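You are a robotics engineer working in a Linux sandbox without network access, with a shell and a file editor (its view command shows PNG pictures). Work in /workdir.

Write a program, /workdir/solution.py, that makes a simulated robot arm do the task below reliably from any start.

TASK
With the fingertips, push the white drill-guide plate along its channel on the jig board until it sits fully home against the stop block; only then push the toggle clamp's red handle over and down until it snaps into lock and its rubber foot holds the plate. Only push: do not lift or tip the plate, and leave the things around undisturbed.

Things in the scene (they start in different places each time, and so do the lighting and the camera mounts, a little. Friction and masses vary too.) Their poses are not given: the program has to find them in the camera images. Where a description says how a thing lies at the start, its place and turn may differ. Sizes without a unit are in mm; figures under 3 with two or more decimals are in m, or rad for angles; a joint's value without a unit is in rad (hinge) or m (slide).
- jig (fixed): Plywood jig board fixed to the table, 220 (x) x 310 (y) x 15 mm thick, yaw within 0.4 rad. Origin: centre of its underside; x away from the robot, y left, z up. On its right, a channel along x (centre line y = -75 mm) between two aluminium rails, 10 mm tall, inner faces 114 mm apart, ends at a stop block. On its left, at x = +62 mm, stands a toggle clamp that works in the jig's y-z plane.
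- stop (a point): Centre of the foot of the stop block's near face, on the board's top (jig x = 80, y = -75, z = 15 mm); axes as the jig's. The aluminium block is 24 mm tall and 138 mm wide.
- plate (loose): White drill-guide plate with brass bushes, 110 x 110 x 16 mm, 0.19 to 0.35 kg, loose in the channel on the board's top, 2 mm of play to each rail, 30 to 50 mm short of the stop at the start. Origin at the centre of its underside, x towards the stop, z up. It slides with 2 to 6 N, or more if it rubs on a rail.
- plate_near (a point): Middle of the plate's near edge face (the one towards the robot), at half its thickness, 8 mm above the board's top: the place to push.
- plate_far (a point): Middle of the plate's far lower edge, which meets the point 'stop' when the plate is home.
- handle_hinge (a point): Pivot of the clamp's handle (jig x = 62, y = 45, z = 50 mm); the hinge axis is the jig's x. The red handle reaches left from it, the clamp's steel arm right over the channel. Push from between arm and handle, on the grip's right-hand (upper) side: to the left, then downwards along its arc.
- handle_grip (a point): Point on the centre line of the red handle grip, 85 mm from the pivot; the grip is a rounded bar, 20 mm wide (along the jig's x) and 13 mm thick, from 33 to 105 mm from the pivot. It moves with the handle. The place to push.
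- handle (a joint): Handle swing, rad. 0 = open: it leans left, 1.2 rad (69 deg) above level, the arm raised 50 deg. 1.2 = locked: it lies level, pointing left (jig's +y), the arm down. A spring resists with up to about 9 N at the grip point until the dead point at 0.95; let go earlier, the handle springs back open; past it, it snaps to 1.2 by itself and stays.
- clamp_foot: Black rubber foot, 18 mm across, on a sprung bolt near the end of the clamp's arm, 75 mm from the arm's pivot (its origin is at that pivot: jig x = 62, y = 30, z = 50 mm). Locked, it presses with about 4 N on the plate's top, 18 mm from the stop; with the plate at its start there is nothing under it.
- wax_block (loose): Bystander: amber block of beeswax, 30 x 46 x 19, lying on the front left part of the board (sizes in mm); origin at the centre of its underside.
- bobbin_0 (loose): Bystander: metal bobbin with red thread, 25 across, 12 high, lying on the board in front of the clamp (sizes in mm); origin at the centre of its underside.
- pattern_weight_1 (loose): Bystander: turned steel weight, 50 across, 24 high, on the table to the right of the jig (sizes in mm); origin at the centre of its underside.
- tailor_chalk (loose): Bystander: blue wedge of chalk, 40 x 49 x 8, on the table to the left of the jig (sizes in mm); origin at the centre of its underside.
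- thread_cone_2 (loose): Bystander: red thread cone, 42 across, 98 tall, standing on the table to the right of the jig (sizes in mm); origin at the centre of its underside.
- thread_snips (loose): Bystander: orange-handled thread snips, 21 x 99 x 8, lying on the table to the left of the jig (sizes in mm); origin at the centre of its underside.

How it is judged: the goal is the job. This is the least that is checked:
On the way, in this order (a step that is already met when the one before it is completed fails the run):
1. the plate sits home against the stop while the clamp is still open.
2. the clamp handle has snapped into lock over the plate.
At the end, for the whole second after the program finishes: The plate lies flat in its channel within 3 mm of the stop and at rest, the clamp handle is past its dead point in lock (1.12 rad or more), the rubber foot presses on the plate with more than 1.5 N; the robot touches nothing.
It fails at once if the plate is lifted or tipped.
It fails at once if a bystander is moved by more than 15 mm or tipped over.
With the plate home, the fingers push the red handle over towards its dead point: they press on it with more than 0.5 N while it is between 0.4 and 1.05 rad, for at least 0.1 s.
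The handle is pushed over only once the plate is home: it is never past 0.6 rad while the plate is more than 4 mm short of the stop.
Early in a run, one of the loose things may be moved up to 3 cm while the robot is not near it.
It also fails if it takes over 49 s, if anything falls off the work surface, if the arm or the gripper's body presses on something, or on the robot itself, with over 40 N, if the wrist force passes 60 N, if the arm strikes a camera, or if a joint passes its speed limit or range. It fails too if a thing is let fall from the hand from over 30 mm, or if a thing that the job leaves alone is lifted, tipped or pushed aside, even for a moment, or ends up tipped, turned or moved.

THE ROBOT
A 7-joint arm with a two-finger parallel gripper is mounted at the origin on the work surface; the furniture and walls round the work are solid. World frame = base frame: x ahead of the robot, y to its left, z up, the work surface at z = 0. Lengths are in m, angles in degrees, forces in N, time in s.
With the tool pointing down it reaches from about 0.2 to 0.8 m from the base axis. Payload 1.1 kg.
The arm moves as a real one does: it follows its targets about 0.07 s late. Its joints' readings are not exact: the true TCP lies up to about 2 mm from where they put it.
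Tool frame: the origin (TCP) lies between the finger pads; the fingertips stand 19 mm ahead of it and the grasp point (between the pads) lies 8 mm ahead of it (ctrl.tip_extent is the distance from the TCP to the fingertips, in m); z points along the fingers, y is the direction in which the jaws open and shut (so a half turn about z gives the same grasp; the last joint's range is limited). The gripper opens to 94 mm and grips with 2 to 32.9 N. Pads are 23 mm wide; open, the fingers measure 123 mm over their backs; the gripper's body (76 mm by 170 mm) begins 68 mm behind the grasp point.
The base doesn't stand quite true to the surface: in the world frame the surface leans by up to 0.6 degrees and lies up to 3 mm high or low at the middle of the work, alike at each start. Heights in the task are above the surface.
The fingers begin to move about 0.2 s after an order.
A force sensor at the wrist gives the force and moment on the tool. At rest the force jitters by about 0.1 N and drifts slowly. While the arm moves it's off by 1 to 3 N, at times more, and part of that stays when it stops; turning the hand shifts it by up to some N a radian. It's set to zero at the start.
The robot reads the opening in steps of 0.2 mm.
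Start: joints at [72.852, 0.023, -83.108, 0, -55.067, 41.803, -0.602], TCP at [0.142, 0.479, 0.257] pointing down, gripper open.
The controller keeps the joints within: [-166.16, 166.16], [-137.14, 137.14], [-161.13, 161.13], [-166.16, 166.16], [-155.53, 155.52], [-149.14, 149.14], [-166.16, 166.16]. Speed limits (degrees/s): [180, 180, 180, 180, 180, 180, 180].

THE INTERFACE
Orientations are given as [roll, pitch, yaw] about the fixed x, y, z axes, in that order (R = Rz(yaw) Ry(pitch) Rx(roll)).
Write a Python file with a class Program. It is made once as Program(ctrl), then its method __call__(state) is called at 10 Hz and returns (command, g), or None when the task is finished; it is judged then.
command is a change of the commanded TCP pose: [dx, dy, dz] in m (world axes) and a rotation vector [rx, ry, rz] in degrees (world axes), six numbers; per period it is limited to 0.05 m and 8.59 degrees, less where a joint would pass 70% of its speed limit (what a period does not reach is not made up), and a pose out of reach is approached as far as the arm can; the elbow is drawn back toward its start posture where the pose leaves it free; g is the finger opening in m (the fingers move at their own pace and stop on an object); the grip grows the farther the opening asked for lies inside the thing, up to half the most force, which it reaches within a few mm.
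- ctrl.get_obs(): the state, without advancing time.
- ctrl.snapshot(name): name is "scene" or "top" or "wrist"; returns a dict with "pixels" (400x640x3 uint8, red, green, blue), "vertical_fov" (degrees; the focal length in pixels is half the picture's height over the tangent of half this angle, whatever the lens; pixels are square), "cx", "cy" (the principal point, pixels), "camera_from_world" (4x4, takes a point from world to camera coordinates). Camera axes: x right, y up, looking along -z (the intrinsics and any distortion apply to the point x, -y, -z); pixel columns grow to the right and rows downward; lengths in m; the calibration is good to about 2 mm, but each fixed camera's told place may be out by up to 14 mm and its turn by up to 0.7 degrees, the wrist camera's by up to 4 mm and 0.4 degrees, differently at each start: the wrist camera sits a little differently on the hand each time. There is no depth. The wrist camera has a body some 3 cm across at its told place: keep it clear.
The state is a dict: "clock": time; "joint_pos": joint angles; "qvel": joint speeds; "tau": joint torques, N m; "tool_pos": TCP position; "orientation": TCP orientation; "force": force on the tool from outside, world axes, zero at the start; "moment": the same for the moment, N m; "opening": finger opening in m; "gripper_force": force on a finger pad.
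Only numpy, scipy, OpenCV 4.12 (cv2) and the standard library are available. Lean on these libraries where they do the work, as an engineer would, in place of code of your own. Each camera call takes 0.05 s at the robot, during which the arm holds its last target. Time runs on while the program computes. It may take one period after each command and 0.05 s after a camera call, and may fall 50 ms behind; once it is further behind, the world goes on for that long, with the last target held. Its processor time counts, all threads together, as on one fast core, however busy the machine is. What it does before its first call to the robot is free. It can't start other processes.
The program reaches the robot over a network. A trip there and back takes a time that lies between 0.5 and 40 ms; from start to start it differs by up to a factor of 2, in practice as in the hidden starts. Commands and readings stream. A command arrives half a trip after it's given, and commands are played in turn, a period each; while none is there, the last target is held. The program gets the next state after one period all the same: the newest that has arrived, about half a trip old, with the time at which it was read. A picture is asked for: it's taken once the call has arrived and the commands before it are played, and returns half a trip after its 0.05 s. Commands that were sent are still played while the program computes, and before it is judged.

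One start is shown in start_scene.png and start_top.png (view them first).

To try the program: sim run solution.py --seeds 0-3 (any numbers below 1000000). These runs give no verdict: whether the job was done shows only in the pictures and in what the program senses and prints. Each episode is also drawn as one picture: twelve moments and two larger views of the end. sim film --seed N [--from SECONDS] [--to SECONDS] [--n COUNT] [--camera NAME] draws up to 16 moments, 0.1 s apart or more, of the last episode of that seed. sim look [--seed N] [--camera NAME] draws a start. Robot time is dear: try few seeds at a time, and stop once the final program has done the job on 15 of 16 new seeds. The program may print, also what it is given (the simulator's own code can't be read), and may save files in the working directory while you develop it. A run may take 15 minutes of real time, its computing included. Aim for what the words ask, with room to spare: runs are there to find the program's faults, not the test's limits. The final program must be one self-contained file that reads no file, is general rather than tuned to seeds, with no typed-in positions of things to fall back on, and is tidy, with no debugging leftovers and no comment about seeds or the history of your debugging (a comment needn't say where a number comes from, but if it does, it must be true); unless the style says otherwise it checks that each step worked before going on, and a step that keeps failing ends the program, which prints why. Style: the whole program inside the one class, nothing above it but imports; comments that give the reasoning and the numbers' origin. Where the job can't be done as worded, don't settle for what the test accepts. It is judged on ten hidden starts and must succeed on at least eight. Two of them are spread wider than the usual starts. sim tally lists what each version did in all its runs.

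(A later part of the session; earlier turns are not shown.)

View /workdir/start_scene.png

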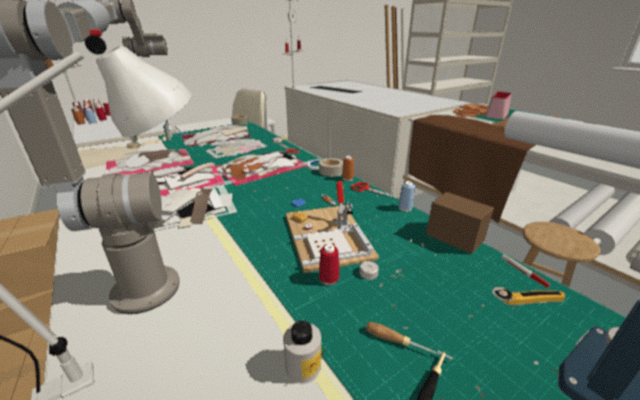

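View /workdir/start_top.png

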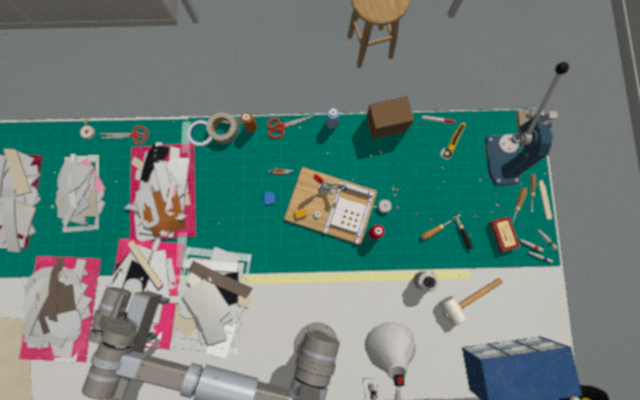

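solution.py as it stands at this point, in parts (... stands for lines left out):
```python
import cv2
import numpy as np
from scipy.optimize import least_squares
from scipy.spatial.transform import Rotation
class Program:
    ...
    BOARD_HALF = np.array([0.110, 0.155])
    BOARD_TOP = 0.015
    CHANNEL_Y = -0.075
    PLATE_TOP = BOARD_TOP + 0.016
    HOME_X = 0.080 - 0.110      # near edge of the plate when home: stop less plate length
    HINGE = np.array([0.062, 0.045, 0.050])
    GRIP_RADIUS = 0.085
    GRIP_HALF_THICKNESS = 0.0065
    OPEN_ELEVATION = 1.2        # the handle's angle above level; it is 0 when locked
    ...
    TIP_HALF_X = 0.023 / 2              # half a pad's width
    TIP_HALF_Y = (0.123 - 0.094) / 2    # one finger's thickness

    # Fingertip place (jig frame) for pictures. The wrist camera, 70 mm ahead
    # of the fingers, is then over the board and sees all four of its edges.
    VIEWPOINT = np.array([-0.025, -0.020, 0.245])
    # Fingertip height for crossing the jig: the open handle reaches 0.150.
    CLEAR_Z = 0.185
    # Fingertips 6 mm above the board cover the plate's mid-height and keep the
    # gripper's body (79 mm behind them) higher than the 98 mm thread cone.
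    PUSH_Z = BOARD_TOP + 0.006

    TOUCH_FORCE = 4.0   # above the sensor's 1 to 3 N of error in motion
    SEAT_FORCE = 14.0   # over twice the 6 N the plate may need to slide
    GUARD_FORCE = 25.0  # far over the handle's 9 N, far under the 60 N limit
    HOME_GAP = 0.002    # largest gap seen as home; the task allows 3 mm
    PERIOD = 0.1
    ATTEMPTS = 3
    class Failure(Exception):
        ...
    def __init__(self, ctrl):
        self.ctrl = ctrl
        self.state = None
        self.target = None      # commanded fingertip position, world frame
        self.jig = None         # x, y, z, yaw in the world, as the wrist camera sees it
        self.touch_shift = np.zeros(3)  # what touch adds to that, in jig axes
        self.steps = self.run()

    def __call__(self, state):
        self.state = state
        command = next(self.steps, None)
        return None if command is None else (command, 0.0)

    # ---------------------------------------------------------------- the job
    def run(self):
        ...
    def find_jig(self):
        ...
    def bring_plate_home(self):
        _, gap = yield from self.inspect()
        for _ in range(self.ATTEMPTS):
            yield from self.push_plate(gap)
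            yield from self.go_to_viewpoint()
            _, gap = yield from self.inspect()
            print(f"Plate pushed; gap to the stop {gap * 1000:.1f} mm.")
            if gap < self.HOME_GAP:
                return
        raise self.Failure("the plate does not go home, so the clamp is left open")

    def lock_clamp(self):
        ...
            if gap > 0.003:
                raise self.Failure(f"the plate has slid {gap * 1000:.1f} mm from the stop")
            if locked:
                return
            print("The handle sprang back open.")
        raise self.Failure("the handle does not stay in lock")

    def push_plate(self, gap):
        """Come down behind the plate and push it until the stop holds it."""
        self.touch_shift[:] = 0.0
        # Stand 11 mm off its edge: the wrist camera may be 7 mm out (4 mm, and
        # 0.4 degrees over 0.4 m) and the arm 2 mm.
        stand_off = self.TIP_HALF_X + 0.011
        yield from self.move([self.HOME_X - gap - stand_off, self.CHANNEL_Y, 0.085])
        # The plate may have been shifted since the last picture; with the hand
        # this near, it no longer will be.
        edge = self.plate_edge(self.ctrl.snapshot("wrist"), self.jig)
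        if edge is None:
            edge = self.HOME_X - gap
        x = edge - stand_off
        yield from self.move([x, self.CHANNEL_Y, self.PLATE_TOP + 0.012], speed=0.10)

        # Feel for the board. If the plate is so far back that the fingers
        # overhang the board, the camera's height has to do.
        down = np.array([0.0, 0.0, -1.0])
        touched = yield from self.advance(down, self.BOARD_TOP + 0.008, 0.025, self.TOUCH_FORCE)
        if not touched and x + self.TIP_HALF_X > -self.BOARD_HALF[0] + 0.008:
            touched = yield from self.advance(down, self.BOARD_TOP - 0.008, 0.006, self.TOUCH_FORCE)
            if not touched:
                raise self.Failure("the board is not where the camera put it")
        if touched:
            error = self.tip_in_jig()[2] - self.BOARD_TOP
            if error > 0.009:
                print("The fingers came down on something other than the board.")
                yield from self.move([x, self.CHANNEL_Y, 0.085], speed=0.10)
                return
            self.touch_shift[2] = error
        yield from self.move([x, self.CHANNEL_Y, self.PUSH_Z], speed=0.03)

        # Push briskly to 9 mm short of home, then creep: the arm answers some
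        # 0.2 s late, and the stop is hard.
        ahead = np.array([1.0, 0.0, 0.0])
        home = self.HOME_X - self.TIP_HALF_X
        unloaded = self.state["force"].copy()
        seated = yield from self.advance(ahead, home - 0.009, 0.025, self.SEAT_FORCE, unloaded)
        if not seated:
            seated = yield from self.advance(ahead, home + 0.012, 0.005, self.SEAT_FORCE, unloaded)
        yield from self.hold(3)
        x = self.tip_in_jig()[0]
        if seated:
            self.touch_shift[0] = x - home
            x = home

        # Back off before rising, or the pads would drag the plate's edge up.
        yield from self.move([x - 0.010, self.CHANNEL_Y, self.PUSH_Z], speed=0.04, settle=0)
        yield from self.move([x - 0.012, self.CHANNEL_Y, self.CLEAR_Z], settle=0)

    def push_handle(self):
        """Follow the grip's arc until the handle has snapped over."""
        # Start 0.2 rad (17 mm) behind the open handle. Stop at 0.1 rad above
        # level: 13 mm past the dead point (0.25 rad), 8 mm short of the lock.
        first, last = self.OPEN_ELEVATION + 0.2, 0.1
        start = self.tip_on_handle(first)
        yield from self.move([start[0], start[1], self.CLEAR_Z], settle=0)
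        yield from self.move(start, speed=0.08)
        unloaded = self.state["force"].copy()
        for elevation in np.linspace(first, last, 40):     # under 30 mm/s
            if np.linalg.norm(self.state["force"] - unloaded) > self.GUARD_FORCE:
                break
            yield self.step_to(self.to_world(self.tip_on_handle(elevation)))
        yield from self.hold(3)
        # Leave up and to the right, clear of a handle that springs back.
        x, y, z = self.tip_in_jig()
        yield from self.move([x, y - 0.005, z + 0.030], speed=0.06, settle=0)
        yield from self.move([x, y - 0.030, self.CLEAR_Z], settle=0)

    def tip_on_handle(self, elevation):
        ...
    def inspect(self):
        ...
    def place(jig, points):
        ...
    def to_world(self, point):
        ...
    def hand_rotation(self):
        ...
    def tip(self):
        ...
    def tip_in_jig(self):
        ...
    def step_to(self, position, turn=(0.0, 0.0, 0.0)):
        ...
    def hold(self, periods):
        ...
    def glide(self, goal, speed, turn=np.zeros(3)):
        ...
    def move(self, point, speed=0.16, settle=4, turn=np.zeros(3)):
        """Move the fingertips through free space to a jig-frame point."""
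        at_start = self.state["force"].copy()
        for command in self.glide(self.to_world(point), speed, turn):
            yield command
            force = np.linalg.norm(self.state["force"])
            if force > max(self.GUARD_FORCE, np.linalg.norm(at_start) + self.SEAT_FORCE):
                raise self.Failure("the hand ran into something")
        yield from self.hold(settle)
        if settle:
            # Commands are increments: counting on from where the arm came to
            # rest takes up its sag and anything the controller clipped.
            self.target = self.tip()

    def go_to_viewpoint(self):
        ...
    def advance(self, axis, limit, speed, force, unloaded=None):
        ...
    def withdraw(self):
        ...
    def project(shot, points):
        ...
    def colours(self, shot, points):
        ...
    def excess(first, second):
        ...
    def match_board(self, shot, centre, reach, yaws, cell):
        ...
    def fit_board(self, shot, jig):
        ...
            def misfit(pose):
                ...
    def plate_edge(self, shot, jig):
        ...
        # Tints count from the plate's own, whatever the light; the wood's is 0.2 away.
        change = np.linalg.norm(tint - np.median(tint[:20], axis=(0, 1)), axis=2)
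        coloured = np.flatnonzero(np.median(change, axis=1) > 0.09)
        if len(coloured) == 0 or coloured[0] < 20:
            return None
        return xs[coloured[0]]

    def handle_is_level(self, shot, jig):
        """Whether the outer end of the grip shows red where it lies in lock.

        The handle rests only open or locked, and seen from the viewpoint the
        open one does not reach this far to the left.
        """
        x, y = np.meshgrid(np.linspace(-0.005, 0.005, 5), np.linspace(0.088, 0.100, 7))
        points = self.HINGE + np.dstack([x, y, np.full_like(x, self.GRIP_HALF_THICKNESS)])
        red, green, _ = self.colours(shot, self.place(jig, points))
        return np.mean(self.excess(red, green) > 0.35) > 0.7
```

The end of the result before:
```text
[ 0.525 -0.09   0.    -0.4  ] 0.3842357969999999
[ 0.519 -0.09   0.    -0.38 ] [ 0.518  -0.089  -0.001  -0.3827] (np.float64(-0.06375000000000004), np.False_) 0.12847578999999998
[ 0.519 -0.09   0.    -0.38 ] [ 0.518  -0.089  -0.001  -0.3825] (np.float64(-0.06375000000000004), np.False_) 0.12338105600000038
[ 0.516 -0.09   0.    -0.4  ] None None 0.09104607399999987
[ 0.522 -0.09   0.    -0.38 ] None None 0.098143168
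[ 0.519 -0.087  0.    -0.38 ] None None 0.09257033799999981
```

```bash
cd /workdir; sim run dev.py --seeds 0
```

```text
seed 0: ran (27.42 s)
  peaks (forces smoothed over 0.04 s; joint_speed as a share of its limit): {'wrist_N': 20.43, 'joint_speed': 0.26}
  printed:
     match [ 0.525 -0.09   0.    -0.4  ]
     match [ 0.519 -0.09   0.    -0.4  ]
     t=4.0 fit [ 0.5178 -0.0882 -0.0004 -0.3838]
     t=4.0 fit [ 0.5178 -0.0882 -0.0003 -0.3834]
     edge -0.06375000000000004
     edge -0.06350000000000004
     t=17.3 fit [ 0.5178 -0.0882 -0.0004 -0.383 ]
     edge -0.030250000000000013
    Plate pushed; gap to the stop 0.3 mm.
     t=26.0 fit [ 0.5178 -0.0882 -0.0003 -0.3833]
     edge -0.030250000000000013
    Done: the plate is home and the clamp is locked.
     shift [0.0029 0.     0.0006] d/r_5178_-882.pkl
seed 0 drawn, picture: /workdir/pics/film_3_0.png
1 run
```

View /workdir/pics/film_3_0.png

```bash
cd /workdir; cat > v.py <<'E'
import pickle,sys,numpy as np,cv2
np.set_printoptions(precision=1,suppress=True,linewidth=200,threshold=100000)
log,shots,jig=pickle.load(open(sys.argv[1],'rb'))
log[:,1:7]*=1000
for r in log[(log[:,3]<170)&(log[:,0]>4)]: print(' '.join('%6.1f'%x for x in r))
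w=[s[2]['pixels'][:,:,::-1] for s in shots if s[1]=='wrist'][-4:]
cv2.imwrite('m.png',np.vstack([np.hstack(w[:2]),np.hstack(w[2:])]))
E
python3 v.py d/r_5178_-882.pkl
```

View /workdir/m.png

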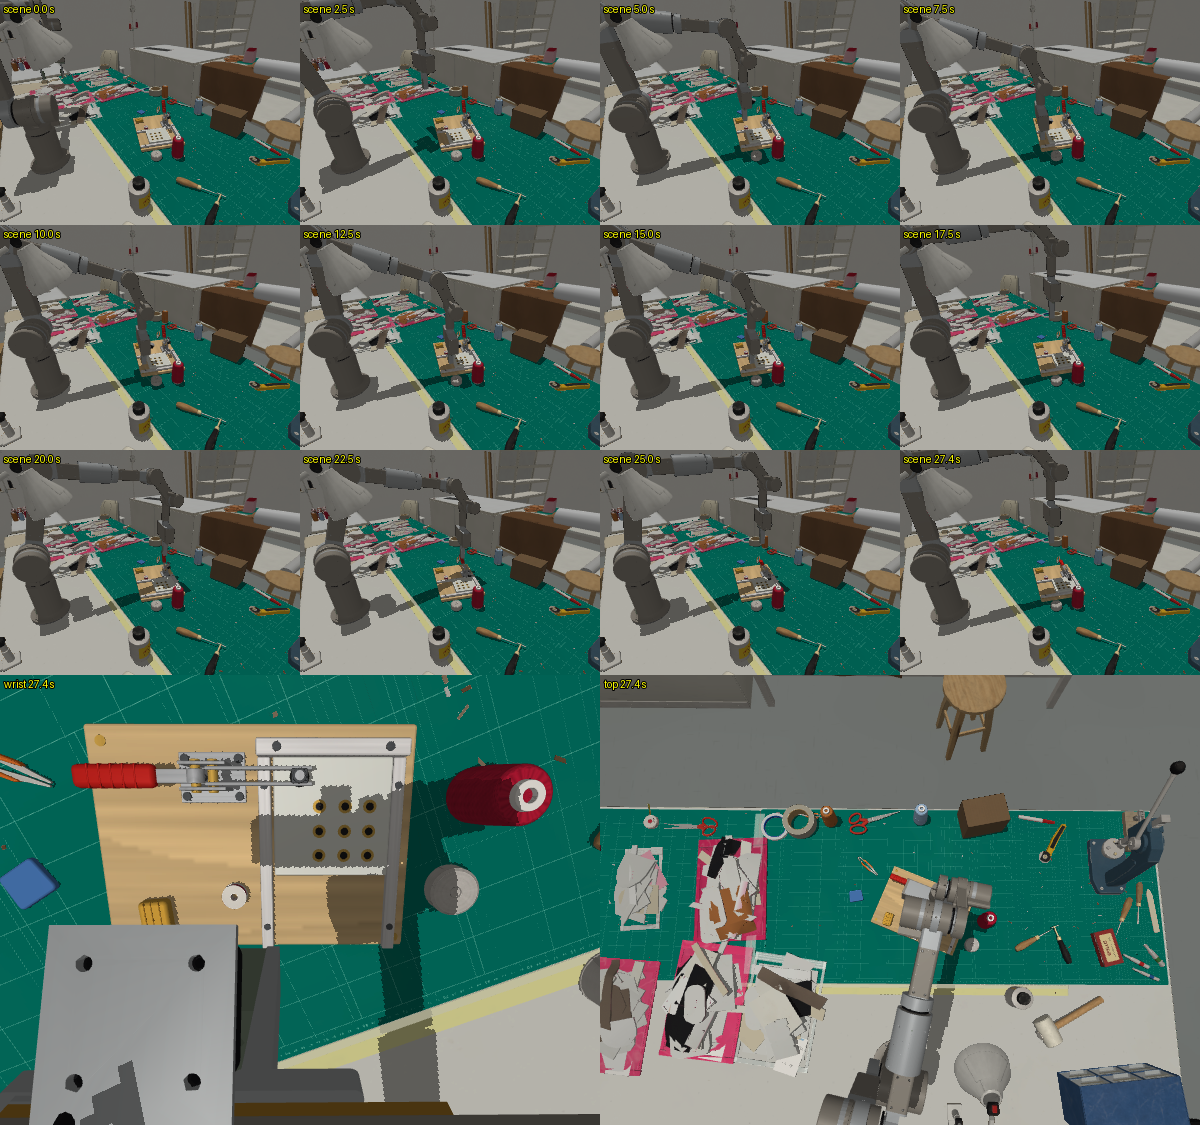

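```text
   4.8  -52.3  -46.8  161.7  -68.6  -60.3  126.8    0.9   -1.9   -0.9
   4.9  -60.8  -53.8  141.9  -75.6  -66.1  110.2    2.2   -1.6    0.3
   5.0  -68.8  -60.4  123.4  -81.2  -70.8   96.9    2.4   -1.6   -0.3
   5.1  -75.9  -66.1  107.4  -84.9  -73.9   88.2   -0.2   -1.4   -1.6
   5.2  -81.4  -70.6   94.8  -86.3  -75.0   85.0    1.6   -2.3   -1.1
   5.3  -85.1  -73.5   87.0  -86.3  -75.0   85.0    1.7   -1.2   -1.1
   5.4  -86.1  -74.6   84.7  -86.3  -75.0   85.0    0.9   -0.8   -0.7
   5.5  -85.6  -74.7   85.2  -86.3  -75.0   85.0    1.2   -1.3   -0.2
   5.6  -85.4  -74.7   85.6  -86.3  -75.0   85.0    1.2   -1.1   -0.2
   5.7  -85.2  -74.6   85.8  -85.3  -74.7   81.3    1.2   -1.1   -0.2
   5.9  -85.8  -74.7   84.7  -85.5  -74.8   70.7    1.5   -1.2    0.3
   6.0  -84.5  -74.7   81.4  -85.7  -74.9   58.1    2.0   -1.2    1.3
   6.1  -84.3  -75.0   71.1  -85.9  -75.0   47.4    1.0   -0.1    0.5
   6.2  -86.0  -75.1   56.9  -86.0  -75.0   43.0    0.8   -1.6    1.1
   6.3  -87.5  -75.2   45.8  -86.0  -75.0   43.0    0.4   -1.4   -0.8
   6.4  -87.8  -75.3   41.6  -86.0  -75.0   43.0    1.5   -0.7   -0.6
   6.5  -87.4  -75.7   41.6  -86.0  -75.0   43.0    1.2   -0.9    0.2
   6.6  -87.4  -75.8   41.6  -86.0  -75.0   43.0    1.2   -1.0   -0.0
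   6.7  -87.3  -75.8   41.6  -87.3  -75.8   39.1    1.3   -0.9    0.1
   6.8  -86.9  -75.8   41.6  -87.3  -75.8   36.6    1.1   -1.1   -0.1
   6.9  -85.3  -75.7   40.9  -87.3  -75.8   34.1    1.5   -0.8    0.5
   7.0  -85.8  -75.7   37.9  -87.3  -75.8   31.6    1.1   -1.0    0.3
   7.1  -86.4  -75.8   34.8  -87.3  -75.8   29.1    1.1   -1.1    0.2
   7.2  -86.6  -75.8   32.0  -87.3  -75.8   26.6    0.8   -0.7    0.3
   7.3  -86.7  -75.8   29.4  -87.3  -75.8   24.1    1.4   -1.0   -0.5
   7.4  -86.7  -75.8   26.8  -87.3  -75.8   23.0    1.7   -0.9   -0.2
   7.5  -86.9  -75.8   24.5  -87.3  -75.8   22.4    1.4   -1.0   -0.4
   7.6  -86.9  -75.8   23.4  -87.3  -75.8   21.8    1.6   -0.7   -0.4
   7.7  -86.8  -75.8   23.0  -87.3  -75.8   21.2    1.4   -0.8   -0.2
   7.8  -86.7  -75.8   22.5  -87.3  -75.8   20.6    1.5   -0.6   -0.2
   7.9  -86.7  -75.8   21.9  -87.3  -75.8   20.0    1.6   -0.4   -0.1
   8.0  -86.8  -75.8   21.2  -87.3  -75.8   19.4    1.4   -1.0   -0.2
   8.1  -86.8  -75.8   20.6  -87.3  -75.8   18.8    1.6   -0.4   -0.2
   8.2  -86.8  -75.8   20.0  -87.3  -75.8   18.2    1.4   -0.6   -0.0
   8.3  -86.8  -75.8   19.4  -87.3  -75.8   17.6    1.5   -0.8   -0.0
   8.4  -86.8  -75.8   18.8  -87.3  -75.8   17.0    1.4   -1.3   -0.0
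   8.5  -86.8  -75.8   18.2  -87.3  -75.8   16.4    1.3   -1.2    0.3
   8.6  -86.8  -75.8   17.6  -87.3  -75.8   15.8    1.4   -1.1   -0.1
   8.7  -86.8  -75.8   17.0  -87.3  -75.8   15.2    1.4   -1.2   -0.2
   8.8  -86.8  -75.8   16.4  -87.3  -75.8   14.6    1.9   -0.9   -0.1
   8.9  -86.8  -75.8   15.8  -87.3  -75.8   14.0    1.3   -1.1   -0.3
   9.0  -86.8  -75.8   15.6  -86.9  -75.6   16.0    0.3   -1.3    6.3
   9.1  -86.8  -75.8   15.6  -86.3  -75.2   19.6    0.2   -2.7    7.0
   9.2  -86.8  -75.8   15.6  -86.0  -75.0   21.6    0.3   -2.7    6.9
   9.3  -87.1  -75.7   15.6  -86.0  -75.0   21.6    2.8   -1.1    2.2
   9.4  -89.2  -75.5   16.0  -86.0  -75.0   21.6    1.4   -0.8   -0.2
   9.5  -88.5  -75.4   17.3  -86.0  -75.0   21.6    1.6   -1.3   -0.1
   9.6  -87.1  -75.3   19.3  -86.0  -75.0   21.6    1.6   -1.1   -0.3
   9.7  -86.2  -75.3   20.8  -83.7  -75.3   20.8    1.6   -1.7    0.3
   9.8  -85.4  -75.2   21.8  -81.2  -75.3   20.8    1.1   -1.3   -0.4
   9.9  -82.3  -74.6   24.7  -78.7  -75.3   20.8    1.0   -1.0    0.4
  10.0  -80.0  -74.2   25.3  -76.2  -75.3   20.8    0.4   -1.4    0.2
  10.1  -77.6  -74.0   24.2  -73.7  -75.3   20.8    0.9   -0.6   -0.1
  10.2  -75.2  -73.8   23.2  -71.2  -75.3   20.8    1.2   -0.6   -0.0
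  10.3  -72.8  -73.7   22.7  -68.7  -75.3   20.8    1.1   -1.7   -0.1
  10.4  -71.3  -73.5   22.4  -66.2  -75.3   20.8   -0.4   -1.2    1.4
  10.5  -68.2  -73.3   22.3  -63.7  -75.3   20.8    0.3   -0.5    1.1
  10.6  -65.5  -73.1   22.3  -61.2  -75.3   20.8   -0.3   -1.3    1.6
  10.7  -62.9  -72.9   22.3  -58.7  -75.3   20.8    0.2   -1.4    2.0
  10.8  -60.3  -72.7   22.3  -56.2  -75.3   20.8   -0.6   -1.7    1.7
  10.9  -57.8  -72.5   22.3  -53.7  -75.3   20.8   -0.4   -1.5    1.4
  11.0  -55.2  -72.4   22.3  -51.2  -75.3   20.8   -0.0   -1.3    1.2
  11.1  -52.6  -72.9   22.3  -50.5  -75.3   20.8   -0.2   -0.8    0.3
  11.2  -50.3  -73.5   22.3  -50.0  -75.3   20.8   -0.5   -1.0    0.6
  11.3  -49.6  -73.9   22.2  -49.5  -75.3   20.8   -0.5   -0.9    0.7
  11.4  -49.3  -74.1   22.3  -49.0  -75.3   20.8   -0.3   -1.1    0.3
  11.5  -48.8  -74.2   22.3  -48.5  -75.3   20.8   -0.2   -1.0   -0.2
  11.6  -48.3  -74.2   22.3  -48.0  -75.3   20.8   -0.2   -0.9    0.3
  11.7  -47.8  -74.3   22.3  -47.5  -75.3   20.8   -0.1   -1.3    0.5
  11.8  -47.3  -74.2   22.3  -47.0  -75.3   20.8    0.1   -1.0    0.5
  11.9  -46.7  -74.2   22.3  -46.5  -75.3   20.8    0.0   -1.2    0.1
  12.0  -46.2  -74.2   22.3  -46.0  -75.3   20.8    0.5   -1.0    0.0
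  12.1  -45.7  -74.2   22.3  -45.5  -75.3   20.8    0.3   -0.7    0.0
  12.2  -45.2  -74.2   22.3  -45.0  -75.3   20.8    0.4   -0.9   -0.1
  12.3  -44.7  -74.2   22.3  -44.5  -75.3   20.8   -0.0   -0.7   -0.0
  12.4  -44.2  -74.2   22.3  -44.0  -75.3   20.8   -0.1   -0.7   -0.1
  12.5  -43.7  -74.2   22.3  -43.5  -75.3   20.8   -0.2   -0.7    0.3
  12.6  -43.2  -74.2   22.3  -43.0  -75.3   20.8    0.2   -0.6    0.2
  12.7  -42.7  -74.2   22.3  -42.5  -75.3   20.8    0.2   -0.9   -0.1
  12.8  -42.3  -74.2   22.3  -42.0  -75.3   20.8    0.1   -0.6   -0.1
  12.9  -41.7  -74.2   22.3  -41.5  -75.3   20.8    0.2   -0.7    0.1
  13.0  -41.2  -74.2   22.3  -41.0  -75.3   20.8    0.6   -1.0    0.1
  13.1  -40.7  -74.2   22.3  -40.5  -75.3   20.8    0.7   -0.8   -0.1
  13.2  -40.2  -74.2   22.3  -40.0  -75.3   20.8    0.4   -0.9    0.1
  13.3  -39.7  -74.2   22.3  -39.5  -75.3   20.8    0.3   -1.1   -0.4
  13.4  -39.5  -74.2   22.3  -39.0  -75.3   20.8   -0.6   -1.0    0.8
  13.5  -39.3  -74.5   22.2  -38.5  -75.3   20.8   -1.9   -1.1    1.7
  13.6  -39.2  -74.6   22.3  -38.0  -75.3   20.8   -3.4   -1.6    3.2
  13.7  -39.2  -74.6   22.2  -37.5  -75.3   20.8   -5.1   -2.1    5.1
  13.8  -39.2  -74.6   22.2  -37.0  -75.3   20.8   -6.1   -2.7    6.1
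  13.9  -39.0  -74.7   22.2  -36.5  -75.3   20.8   -6.7   -2.5    6.6
  14.0  -38.8  -74.9   22.2  -36.0  -75.3   20.8   -7.8   -2.7    7.7
  14.1  -38.7  -75.0   22.2  -35.5  -75.3   20.8   -8.4   -2.7    8.4
  14.2  -38.7  -75.0   22.2  -35.0  -75.3   20.8   -9.7   -2.9    9.5
  14.3  -38.7  -75.0   22.2  -34.5  -75.3   20.8  -10.7   -3.2   10.6
  14.4  -38.6  -75.0   22.2  -34.0  -75.3   20.8  -11.9   -3.3   11.8
  14.5  -38.6  -75.0   22.2  -34.0  -75.3   20.8  -13.0   -3.4   12.9
  14.6  -38.6  -75.0   22.2  -34.0  -75.3   20.8  -13.9   -3.6   13.9
  14.7  -38.6  -75.0   22.2  -34.0  -75.3   20.8  -13.9   -3.6   13.7
  14.8  -38.6  -75.0   22.2  -36.3  -75.2   20.9  -13.9   -3.6   13.7
  14.9  -38.6  -75.0   22.2  -41.3  -75.1   21.2  -12.7   -3.5   13.1
  15.0  -38.6  -75.0   22.3  -46.3  -75.0   21.4   -9.1   -3.5    6.0
  15.1  -38.7  -75.0   22.4  -48.6  -75.0   21.6   -0.7   -1.8   -1.1
  15.2  -40.4  -75.1   23.3  -48.7  -75.0   25.4    1.0   -0.9    0.3
  15.3  -44.4  -75.3   24.2  -48.8  -75.0   35.8    1.1   -1.1   -0.6
  15.4  -46.3  -75.5   28.0  -49.0  -75.0   51.5    2.4   -1.6   -0.2
  15.5  -51.7  -75.9   36.3  -49.2  -75.0   70.8    0.8   -1.3   -0.9
  15.6  -51.2  -75.8   53.8  -49.5  -75.0   92.4    1.5   -2.4   -0.1
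  15.7  -49.4  -75.7   75.9  -49.7  -75.0  114.7    2.9   -0.6   -0.6
  15.8  -48.8  -75.7   98.8  -50.0  -75.0  136.3    1.6   -0.2   -0.2
  15.9  -48.8  -75.7  121.5  -50.2  -75.0  155.6    2.0   -0.7   -0.6
  16.0  -48.9  -75.7  142.8  -50.4  -75.0  171.3    1.3   -0.4   -0.5
  16.1  -49.0  -75.7  161.5  -50.6  -75.0  181.7    2.2   -1.0    0.6
  18.5   67.0   38.7  166.6   64.9   38.5  145.4    0.5   -1.2    1.0
  18.6   65.6   38.4  153.7   64.9   38.5  138.2    0.3   -0.3   -0.6
  18.7   64.9   38.2  143.0   64.9   38.5  135.4    1.1   -1.4    0.4
  18.8   64.6   38.2  136.1   64.9   38.5  135.4    0.6   -0.5   -0.8
  18.9   64.7   38.2  133.9   64.9   38.5  135.4    1.9   -1.1   -0.3
  19.0   64.9   38.2  133.9   64.9   38.5  135.4    1.7   -1.3   -0.1
  19.1   64.9   38.2  133.9   64.9   38.5  135.4    1.7   -1.3   -0.2
  19.2   65.0   38.2  133.9   64.9   38.5  135.4    1.5   -1.1   -0.1
  19.3   65.0   38.2  133.9   64.9   41.4  135.1    1.6   -1.1   -0.3
  19.4   64.8   38.9  133.9   64.9   44.2  134.7    1.5   -1.2   -0.4
  19.5   64.1   41.7  133.8   64.9   47.0  134.2    1.8   -1.0    0.4
  19.6   63.1   44.5  132.7   64.9   49.8  133.6    1.1   -0.4    0.0
  19.7   63.4   47.4  132.8   64.9   52.5  132.9    0.9   -1.2    0.2
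  19.8   63.7   50.2  132.9   64.9   55.2  132.1    1.0   -1.5   -0.6
  19.9   64.3   53.1  132.6   64.9   57.9  131.3    1.2   -1.3   -0.1
  20.0   64.6   55.9  132.0   64.9   60.6  130.3    1.0   -1.2    0.1
  20.1   64.5   57.1  131.6   64.9   63.3  129.3    1.7   -8.7    2.8
  20.2   64.5   59.2  130.9   64.9   65.9  128.1    0.8   -8.7    3.2
  20.3   64.5   61.8  130.0   64.9   68.4  126.9    1.5   -8.7    3.5
  20.4   64.5   64.3  129.0   64.9   71.0  125.6    1.5   -8.1    4.0
  20.5   64.5   66.9  127.9   64.9   73.4  124.2    1.9   -8.3    4.2
  20.6   64.5   69.4  126.7   64.9   75.9  122.7    2.5   -8.5    3.7
  20.7   64.5   71.8  125.5   64.9   78.2  121.2    1.8   -8.4    3.8
  20.8   64.5   74.3  124.1   64.9   80.6  119.5    1.9   -8.1    5.0
  20.9   64.5   76.7  122.7   64.9   82.8  117.8    1.4   -8.5    4.7
  21.0   64.5   79.1  121.1   64.9   85.1  116.1    1.2   -7.7    5.2
  21.1   64.5   81.5  119.5   64.9   87.2  114.2    1.3   -6.7    5.6
  21.2   64.6   83.8  117.8   64.9   89.3  112.3    1.9   -6.7    6.1
  21.3   64.6   86.0  115.9   64.9   91.3  110.3    1.2   -6.4    6.1
  21.4   64.6   88.2  114.1   64.9   93.3  108.2    0.8   -5.9    6.0
  21.5   64.6   90.3  112.2   64.9   95.2  106.1    0.5   -5.7    5.7
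  21.6   64.6   92.4  110.2   64.9   97.0  103.9    0.8   -5.1    4.8
  21.7   64.6   94.3  108.2   64.9   98.7  101.7    0.7   -5.2    4.7
  21.8   64.7   96.3  106.0   64.9  100.4   99.4    0.2   -5.1    4.7
  21.9   64.7   98.3  103.6   64.9  102.0   97.0   -0.6   -5.4    4.1
  22.0   64.8  100.1  101.3   64.9  103.5   94.6   -1.2   -6.0    3.2
  22.1   64.8  101.7   99.2   64.9  104.9   92.1   -1.0   -6.0    1.9
  22.2   65.0  103.3   97.1   64.9  106.3   89.6   -2.0   -5.6    2.4
  22.3   65.7  105.2   95.2   64.9  107.5   87.1   -1.6   -4.3    1.9
  22.4   66.3  107.2   92.4   64.9  108.7   84.5   -1.8   -2.5    2.3
  22.5   66.3  108.9   88.9   64.9  109.8   81.9   -1.0   -0.8    2.0
  22.6   66.5  110.2   85.6   64.9  110.8   79.2   -0.1   -1.1    1.5
  22.7   66.6  111.1   82.5   64.9  111.7   76.5    1.5   -0.8    0.9
  22.8   65.6  111.4   79.1   64.9  112.5   73.8    1.5   -0.3   -0.3
  22.9   65.2  112.0   76.1   64.9  113.2   71.1    0.7   -0.6    0.2
  23.0   65.1  112.7   73.5   64.9  113.9   68.3    1.2   -1.6    0.3
  23.1   65.1  113.4   70.8   64.9  114.4   65.5    1.1   -1.0    0.1
  23.2   65.0  114.0   68.0   64.9  114.4   65.5    0.7   -1.1    0.2
  23.3   64.8  114.4   65.6   64.9  114.4   65.5    1.4   -0.7   -0.3
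  23.4   64.7  114.4   65.4   64.9  114.4   65.5    1.1   -0.8   -0.1
  23.5   64.7  114.4   65.3   64.9  114.1   67.7    1.2   -0.8    0.0
  23.6   64.6  114.6   65.4   64.8  113.1   73.2    1.0   -0.9   -0.2
  23.7   64.5  114.7   65.3   64.8  111.9   80.4    1.5   -0.8    0.1
  23.8   61.6  113.6   66.9   64.7  110.7   87.6    1.7   -0.7   -0.7
  23.9   61.0  113.4   75.3   64.7  109.7   93.1    2.5   -0.6   -0.3
  24.0   62.5  114.0   86.0   64.7  109.4   95.3    0.5   -0.6   -0.3
  24.1   63.5  113.5   93.2   64.7  107.5  102.0    1.3   -0.6    0.6
  24.2   63.5  111.5   96.6   64.7  102.9  118.7    2.5   -0.4   -0.1
  24.3   62.8  107.8  104.0   64.7   96.9  140.4    1.4   -1.5    0.2
  24.4   63.2  102.5  121.9   64.7   90.9  162.2    0.3   -2.6   -0.3
  24.5   64.6   96.3  145.8   64.7   86.2  178.9    1.2   -1.8    1.5
  24.6   65.5   90.5  168.1   64.7   84.4  185.6    0.8   -0.1    0.6
```

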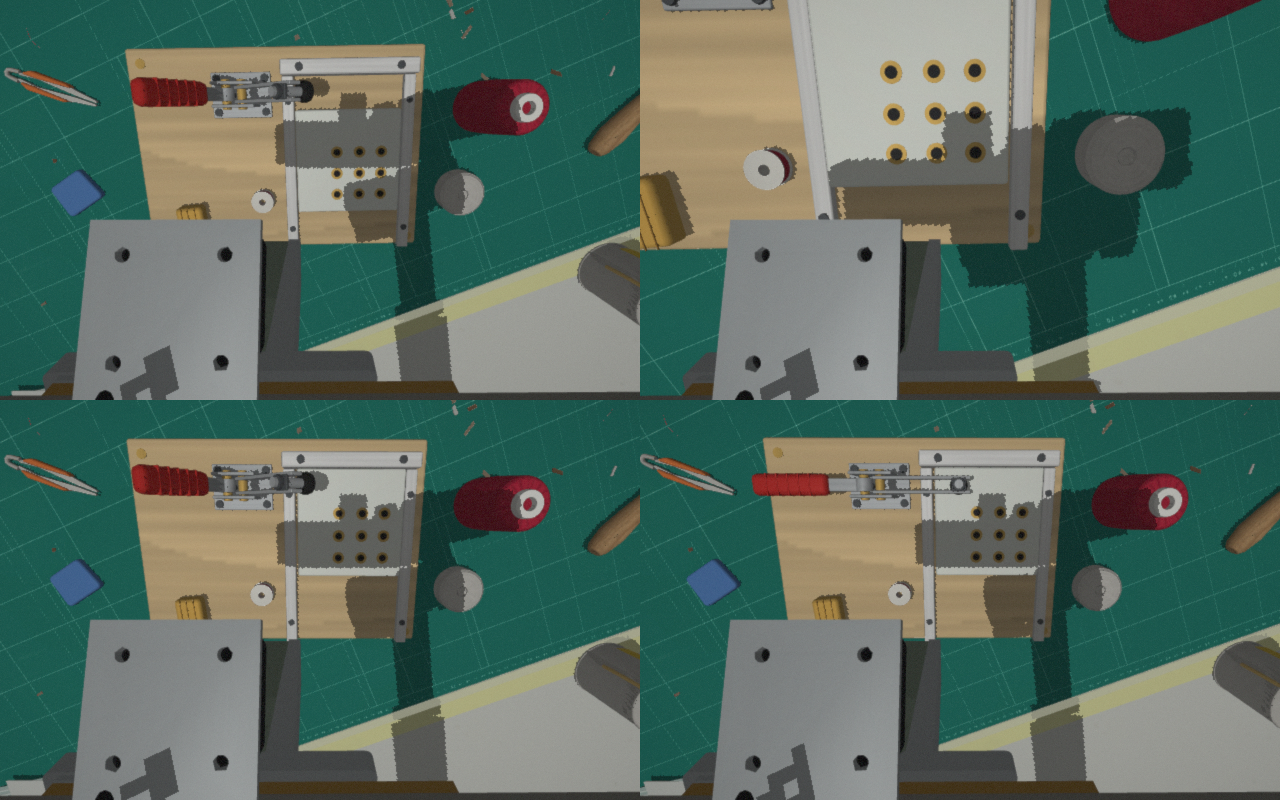

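```bash
cd /workdir; python3 - <<'E'
s=open('solution.py').read()
def rep(a,b):
    global s
    assert s.count(a)==1,a
    s=s.replace(a,b)
rep('''    # Fingertips 6 mm above the board cover the plate's mid-height and keep the
    # gripper's body (79 mm behind them) higher than the 98 mm thread cone.
    PUSH_Z = BOARD_TOP + 0.006''','''    # Fingertips 7 mm above the board cover the plate's mid-height and keep the
    # gripper's body (79 mm behind them) higher than the 98 mm thread cone.
    PUSH_Z = BOARD_TOP + 0.007''')
a=s.index("    def push_plate"); b=s.index("        # Push briskly")
s=s[:a]+'''    def push_plate(self, gap):
        """Come down behind the plate and push it until the stop holds it."""
        self.touch_shift[:] = 0.0
        # Stand 14 mm off its edge. Camera and arm may be 7 mm out, and the
        # fingertips bob up a few mm as they set off: that must be over before
        # they meet the plate, or the pads would take its edge up with them.
        stand_off = self.TIP_HALF_X + 0.014
        # Come down left of the channel's middle, so that at its lowest the
        # gripper's body (85 mm to each side) does not reach past the board.
        y = self.CHANNEL_Y + 0.020
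        yield from self.move([self.HOME_X - gap - stand_off, y, self.HOVER_Z])
        # The plate may have been shifted since the last picture; with the hand
        # this near, it no longer will be.
        edge = self.plate_edge(self.ctrl.snapshot("wrist"), self.jig)
        if edge is None:
            return
        x = edge - stand_off
        if not (yield from self.feel_board(x, y)):
            print("The fingers did not come down on the board.")
            yield from self.move([x, y, self.HOVER_Z], speed=0.10)
            return
        yield from self.move([x, y, self.PUSH_Z + 0.003], speed=0.04, settle=0)
        yield from self.move([x, self.CHANNEL_Y, self.PUSH_Z], speed=0.04)

'''+s[b:]
rep('''    def push_handle(self):''','''    def feel_board(self, x, y):
        """Lower the fingertips onto the board and note its height; False if that goes wrong."""
        down = np.array([0.0, 0.0, -1.0])
        yield from self.move([x, y, self.PLATE_TOP + 0.012], speed=0.10)
        # The camera's height is good to 6 mm (4 mm, and 2 mm for the arm), so
        # whatever is met 9 mm or more above the board is not the board.
        if (yield from self.advance(down, self.BOARD_TOP + 0.009, 0.025, self.TOUCH_FORCE)):
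            return False
        if x < -self.BOARD_HALF[0]:
            return True     # the fingers overhang the board: the camera's height has to do
        if not (yield from self.advance(down, self.BOARD_TOP - 0.009, 0.008, self.TOUCH_FORCE)):
            return False
        error = self.tip_in_jig()[2] - self.BOARD_TOP
        if error > 0.009:
            return False
        self.touch_shift[2] = error
        return True

    def push_handle(self):''')
rep('''    CLEAR_Z = 0.185
''','''    CLEAR_Z = 0.185
    # Fingertip height for a close look at the plate's edge.
    HOVER_Z = 0.085
''')
rep('''        yield from self.hold(settle)
        if settle:
            # Commands are increments: counting on from where the arm came to
            # rest takes up its sag and anything the controller clipped.
            self.target = self.tip()
''','''        yield from self.hold(settle)
''')
rep('''        # Push briskly to 9 mm short of home, then creep: the arm answers some
        # 0.2 s late, and the stop is hard.''','''        # Push briskly to 7 mm short of home, then creep: the arm answers some
        # 0.2 s late, and against the stop the force rises about 3 N per mm.''')
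rep("home - 0.009, 0.025","home - 0.007, 0.020")
rep("home + 0.012, 0.005","home + 0.020, 0.007")
rep('''        yield from self.move([x - 0.010, self.CHANNEL_Y, self.PUSH_Z], speed=0.04, settle=0)''','''        yield from self.move([x - 0.010, self.CHANNEL_Y, self.PUSH_Z], speed=0.03, settle=2)''')
rep('''            print(f"Plate pushed; gap to the stop {gap * 1000:.1f} mm.")''','''            print(f"The plate is {gap * 1000:.1f} mm from the stop.")''')
a=s.index("    def handle_is_level")
s=s[:a]+'''    def handle_is_level(self, shot, jig):
        """Whether the red grip shows where it lies in lock.

        From the viewpoint the open grip seems about 20 mm nearer the pivot: it
        leaves the locked grip's outer end bare and covers the steel shank.
        """
        def red_share(inner, outer):
            x, y = np.meshgrid(np.linspace(-0.005, 0.005, 5), np.linspace(inner, outer, 7))
            points = self.HINGE + np.dstack([x, y, np.full_like(x, self.GRIP_HALF_THICKNESS)])
            red, green, _ = self.colours(shot, self.place(jig, points))
            return np.mean(self.excess(red, green) > 0.35)

        return red_share(0.090, 0.100) - red_share(0.018, 0.028) > 0.5
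'''
open('solution.py','w').write(s)
h=open('hooks.py').read()
h=h.replace("    def __call__","    def handle_is_level(s,*a):\n        r=super().handle_is_level(*a); print(' level',r); return r\n    def __call__")
open('hooks.py','w').write(h)
E
cat solution.py hooks.py > dev.py; rm d/r_*; sim run dev.py --seeds 1-4
cat > sumy.py <<'E'
import pickle,sys,numpy as np,cv2
rows=[]
for f in sys.argv[1:]:
    log,shots,jig=pickle.load(open(f,'rb')); log[:,1:7]*=1000
    w=[s[2]['pixels'][:,:,::-1] for s in shots if s[1]=='wrist']
    rows.append(np.hstack([w[0][:280,60:600],w[-1][:280,60:600]]))
    e=[]
    m=(log[:,3]<30)&(abs(log[:,5]+75)<.5)
    p=log[m]; k=np.argmax(p[:,4]); x0=p[0,4]; 
    q=p[:k+9]; 
    z=[np.interp(x0+d,np.maximum.accumulate(q[:,1]),q[:,3]) for d in (2,5,8,11,14,20,30,45)]
    c=q[q[:,1]>x0+12]
    h=log[(log[:,1]>50)&(log[:,2]>40)&(log[:,3]<140)]
    F=np.linalg.norm(h[:,7:]-h[0,7:],axis=1); i=np.flatnonzero(F>2.5)
    print(f,'z run-up',np.round(z,1),'rise in contact %.1f'%(c[:,3]-np.minimum.accumulate(c[:,3])).max(),'slideF %.1f'%(q[2,7]-np.median(c[:15,7])),'Fmax',np.round(q[np.argmin(q[:,7]),7:],1),'| handle Fmax %.1f, Fx %.1f, first y %.0f, last z %.0f, %.1fs'%(F.max(),abs(h[:,7]-h[0,7]).max(),h[i[0],2],h[i[-1],3],len(i)/10))
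for k in range(0,len(rows),4): cv2.imwrite('m%d.png'%(k//4),np.vstack(rows[k:k+4]))
E
python3 sumy.py $(ls -tr d/r_*)
```

View /workdir/m0.png

```text
seed 1: ran (27.96 s)
  peaks (forces smoothed over 0.04 s; joint_speed as a share of its limit): {'wrist_N': 20.16, 'joint_speed': 0.24}
  printed:
     match [ 0.535 -0.01   0.     0.36 ]
     match [ 0.547 -0.025  0.     0.36 ]
     t=3.8 fit [ 0.5463 -0.0256 -0.0015  0.3627]
     t=3.8 fit [ 0.5462 -0.0257 -0.0015  0.3626]
     edge -0.07400000000000005
     level False
     edge -0.07325000000000005
     t=17.8 fit [ 0.5462 -0.0257 -0.0014  0.3628]
     edge -0.030250000000000013
     level False
    The plate is 0.3 mm from the stop.
     t=26.5 fit [ 0.5462 -0.0257 -0.0016  0.3625]
     edge -0.030250000000000013
     level True
    Done: the plate is home and the clamp is locked.
     shift [0.003  0.     0.0018] d/r_5463_-256.pkl
seed 2: ran (28.02 s)
  peaks (forces smoothed over 0.04 s; joint_speed as a share of its limit): {'wrist_N': 20.37, 'joint_speed': 0.25}
  printed:
     match [ 0.535 -0.07   0.    -0.32 ]
     match [ 0.52  -0.076  0.    -0.34 ]
     t=4.0 fit [ 0.5193 -0.076  -0.0023 -0.3276]
     t=4.0 fit [ 0.5193 -0.076  -0.0022 -0.3275]
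     edge -0.06800000000000005
     level False
     edge -0.06775000000000005
     t=17.8 fit [ 0.5192 -0.0761 -0.0022 -0.3274]
     edge -0.030000000000000013
     level False
    The plate is 0.0 mm from the stop.
     t=26.6 fit [ 0.5192 -0.076  -0.0023 -0.3274]
     edge -0.030000000000000013
     level True
    Done: the plate is home and the clamp is locked.
     shift [0.0036 0.     0.0025] d/r_5193_-760.pkl
seed 3: ran (28.57 s)
  peaks (forces smoothed over 0.04 s; joint_speed as a share of its limit): {'wrist_N': 20.12, 'joint_speed': 0.25}
  printed:
     match [ 0.565 -0.155  0.     0.08 ]
     match [ 0.568 -0.143  0.     0.06 ]
     t=4.5 fit [ 0.5662 -0.1419 -0.0003  0.0675]
     t=4.5 fit [ 0.5662 -0.1419 -0.0003  0.0674]
     edge -0.07800000000000006
     level False
     edge -0.07725000000000005
     t=18.4 fit [ 0.5662 -0.1419 -0.0003  0.0673]
     edge -0.030000000000000013
     level False
    The plate is 0.0 mm from the stop.
     t=27.2 fit [ 0.5664 -0.1419 -0.0004  0.0675]
     edge -0.030000000000000013
     level True
    Done: the plate is home and the clamp is locked.
     shift [0.0014 0.     0.0003] d/r_5662_-1419.pkl
seed 4: ran (26.92 s)
  peaks (forces smoothed over 0.04 s; joint_speed as a share of its limit): {'wrist_N': 20.15, 'joint_speed': 0.25}
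  printed:
     match [ 0.56 -0.09  0.   -0.36]
     match [ 0.575 -0.096  0.    -0.34 ]
     t=4.1 fit [ 0.5769 -0.0955 -0.0051 -0.3302]
     t=4.1 fit [ 0.5769 -0.0955 -0.005  -0.3304]
     edge -0.06750000000000005
     level False
     edge -0.06700000000000005
     t=16.8 fit [ 0.577  -0.0955 -0.0052 -0.33  ]
     edge -0.030250000000000013
     level False
    The plate is 0.3 mm from the stop.
     t=25.5 fit [ 0.577  -0.0955 -0.0051 -0.3299]
     edge -0.030250000000000013
     level True
    Done: the plate is home and the clamp is locked.
     shift [0.0001 0.     0.0053] d/r_5769_-955.pkl
seed 1 drawn, picture: /workdir/pics/film_7_1.png
seed 2 drawn, picture: /workdir/pics/film_7_2.png
seed 3 drawn, picture: /workdir/pics/film_7_3.png
seed 4 drawn, picture: /workdir/pics/film_7_4.png
4 run
d/r_5193_-760.pkl z run-up [25.9 25.4 25.4 25.3 25.3 25.2 25.2 25.3] rise in contact 0.2 slideF 0.9 Fmax [-15.2   0.7  13.2] | handle Fmax 10.6, Fx 5.0, first y 58, last z 90, 2.6s
d/r_5769_-955.pkl z run-up [29.4 29.6 29.1 28.4 28.1 28.  28.1 28.1] rise in contact 0.1 slideF 1.1 Fmax [-15.5   0.7  13.3] | handle Fmax 8.6, Fx 3.3, first y 56, last z 95, 2.6s
d/r_5463_-256.pkl z run-up [24.7 24.5 24.5 24.6 24.6 24.6 24.6 24.6] rise in contact 0.1 slideF 1.4 Fmax [-17.2  -2.   11.2] | handle Fmax 10.0, Fx 1.8, first y 54, last z 94, 2.6s
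d/r_5662_-1419.pkl z run-up [23.2 23.  23.1 23.1 23.1 23.1 23.1 23.1] rise in contact 0.1 slideF 0.8 Fmax [-16.6  -1.2  11.6] | handle Fmax 8.8, Fx 2.2, first y 56, last z 89, 2.6s
```

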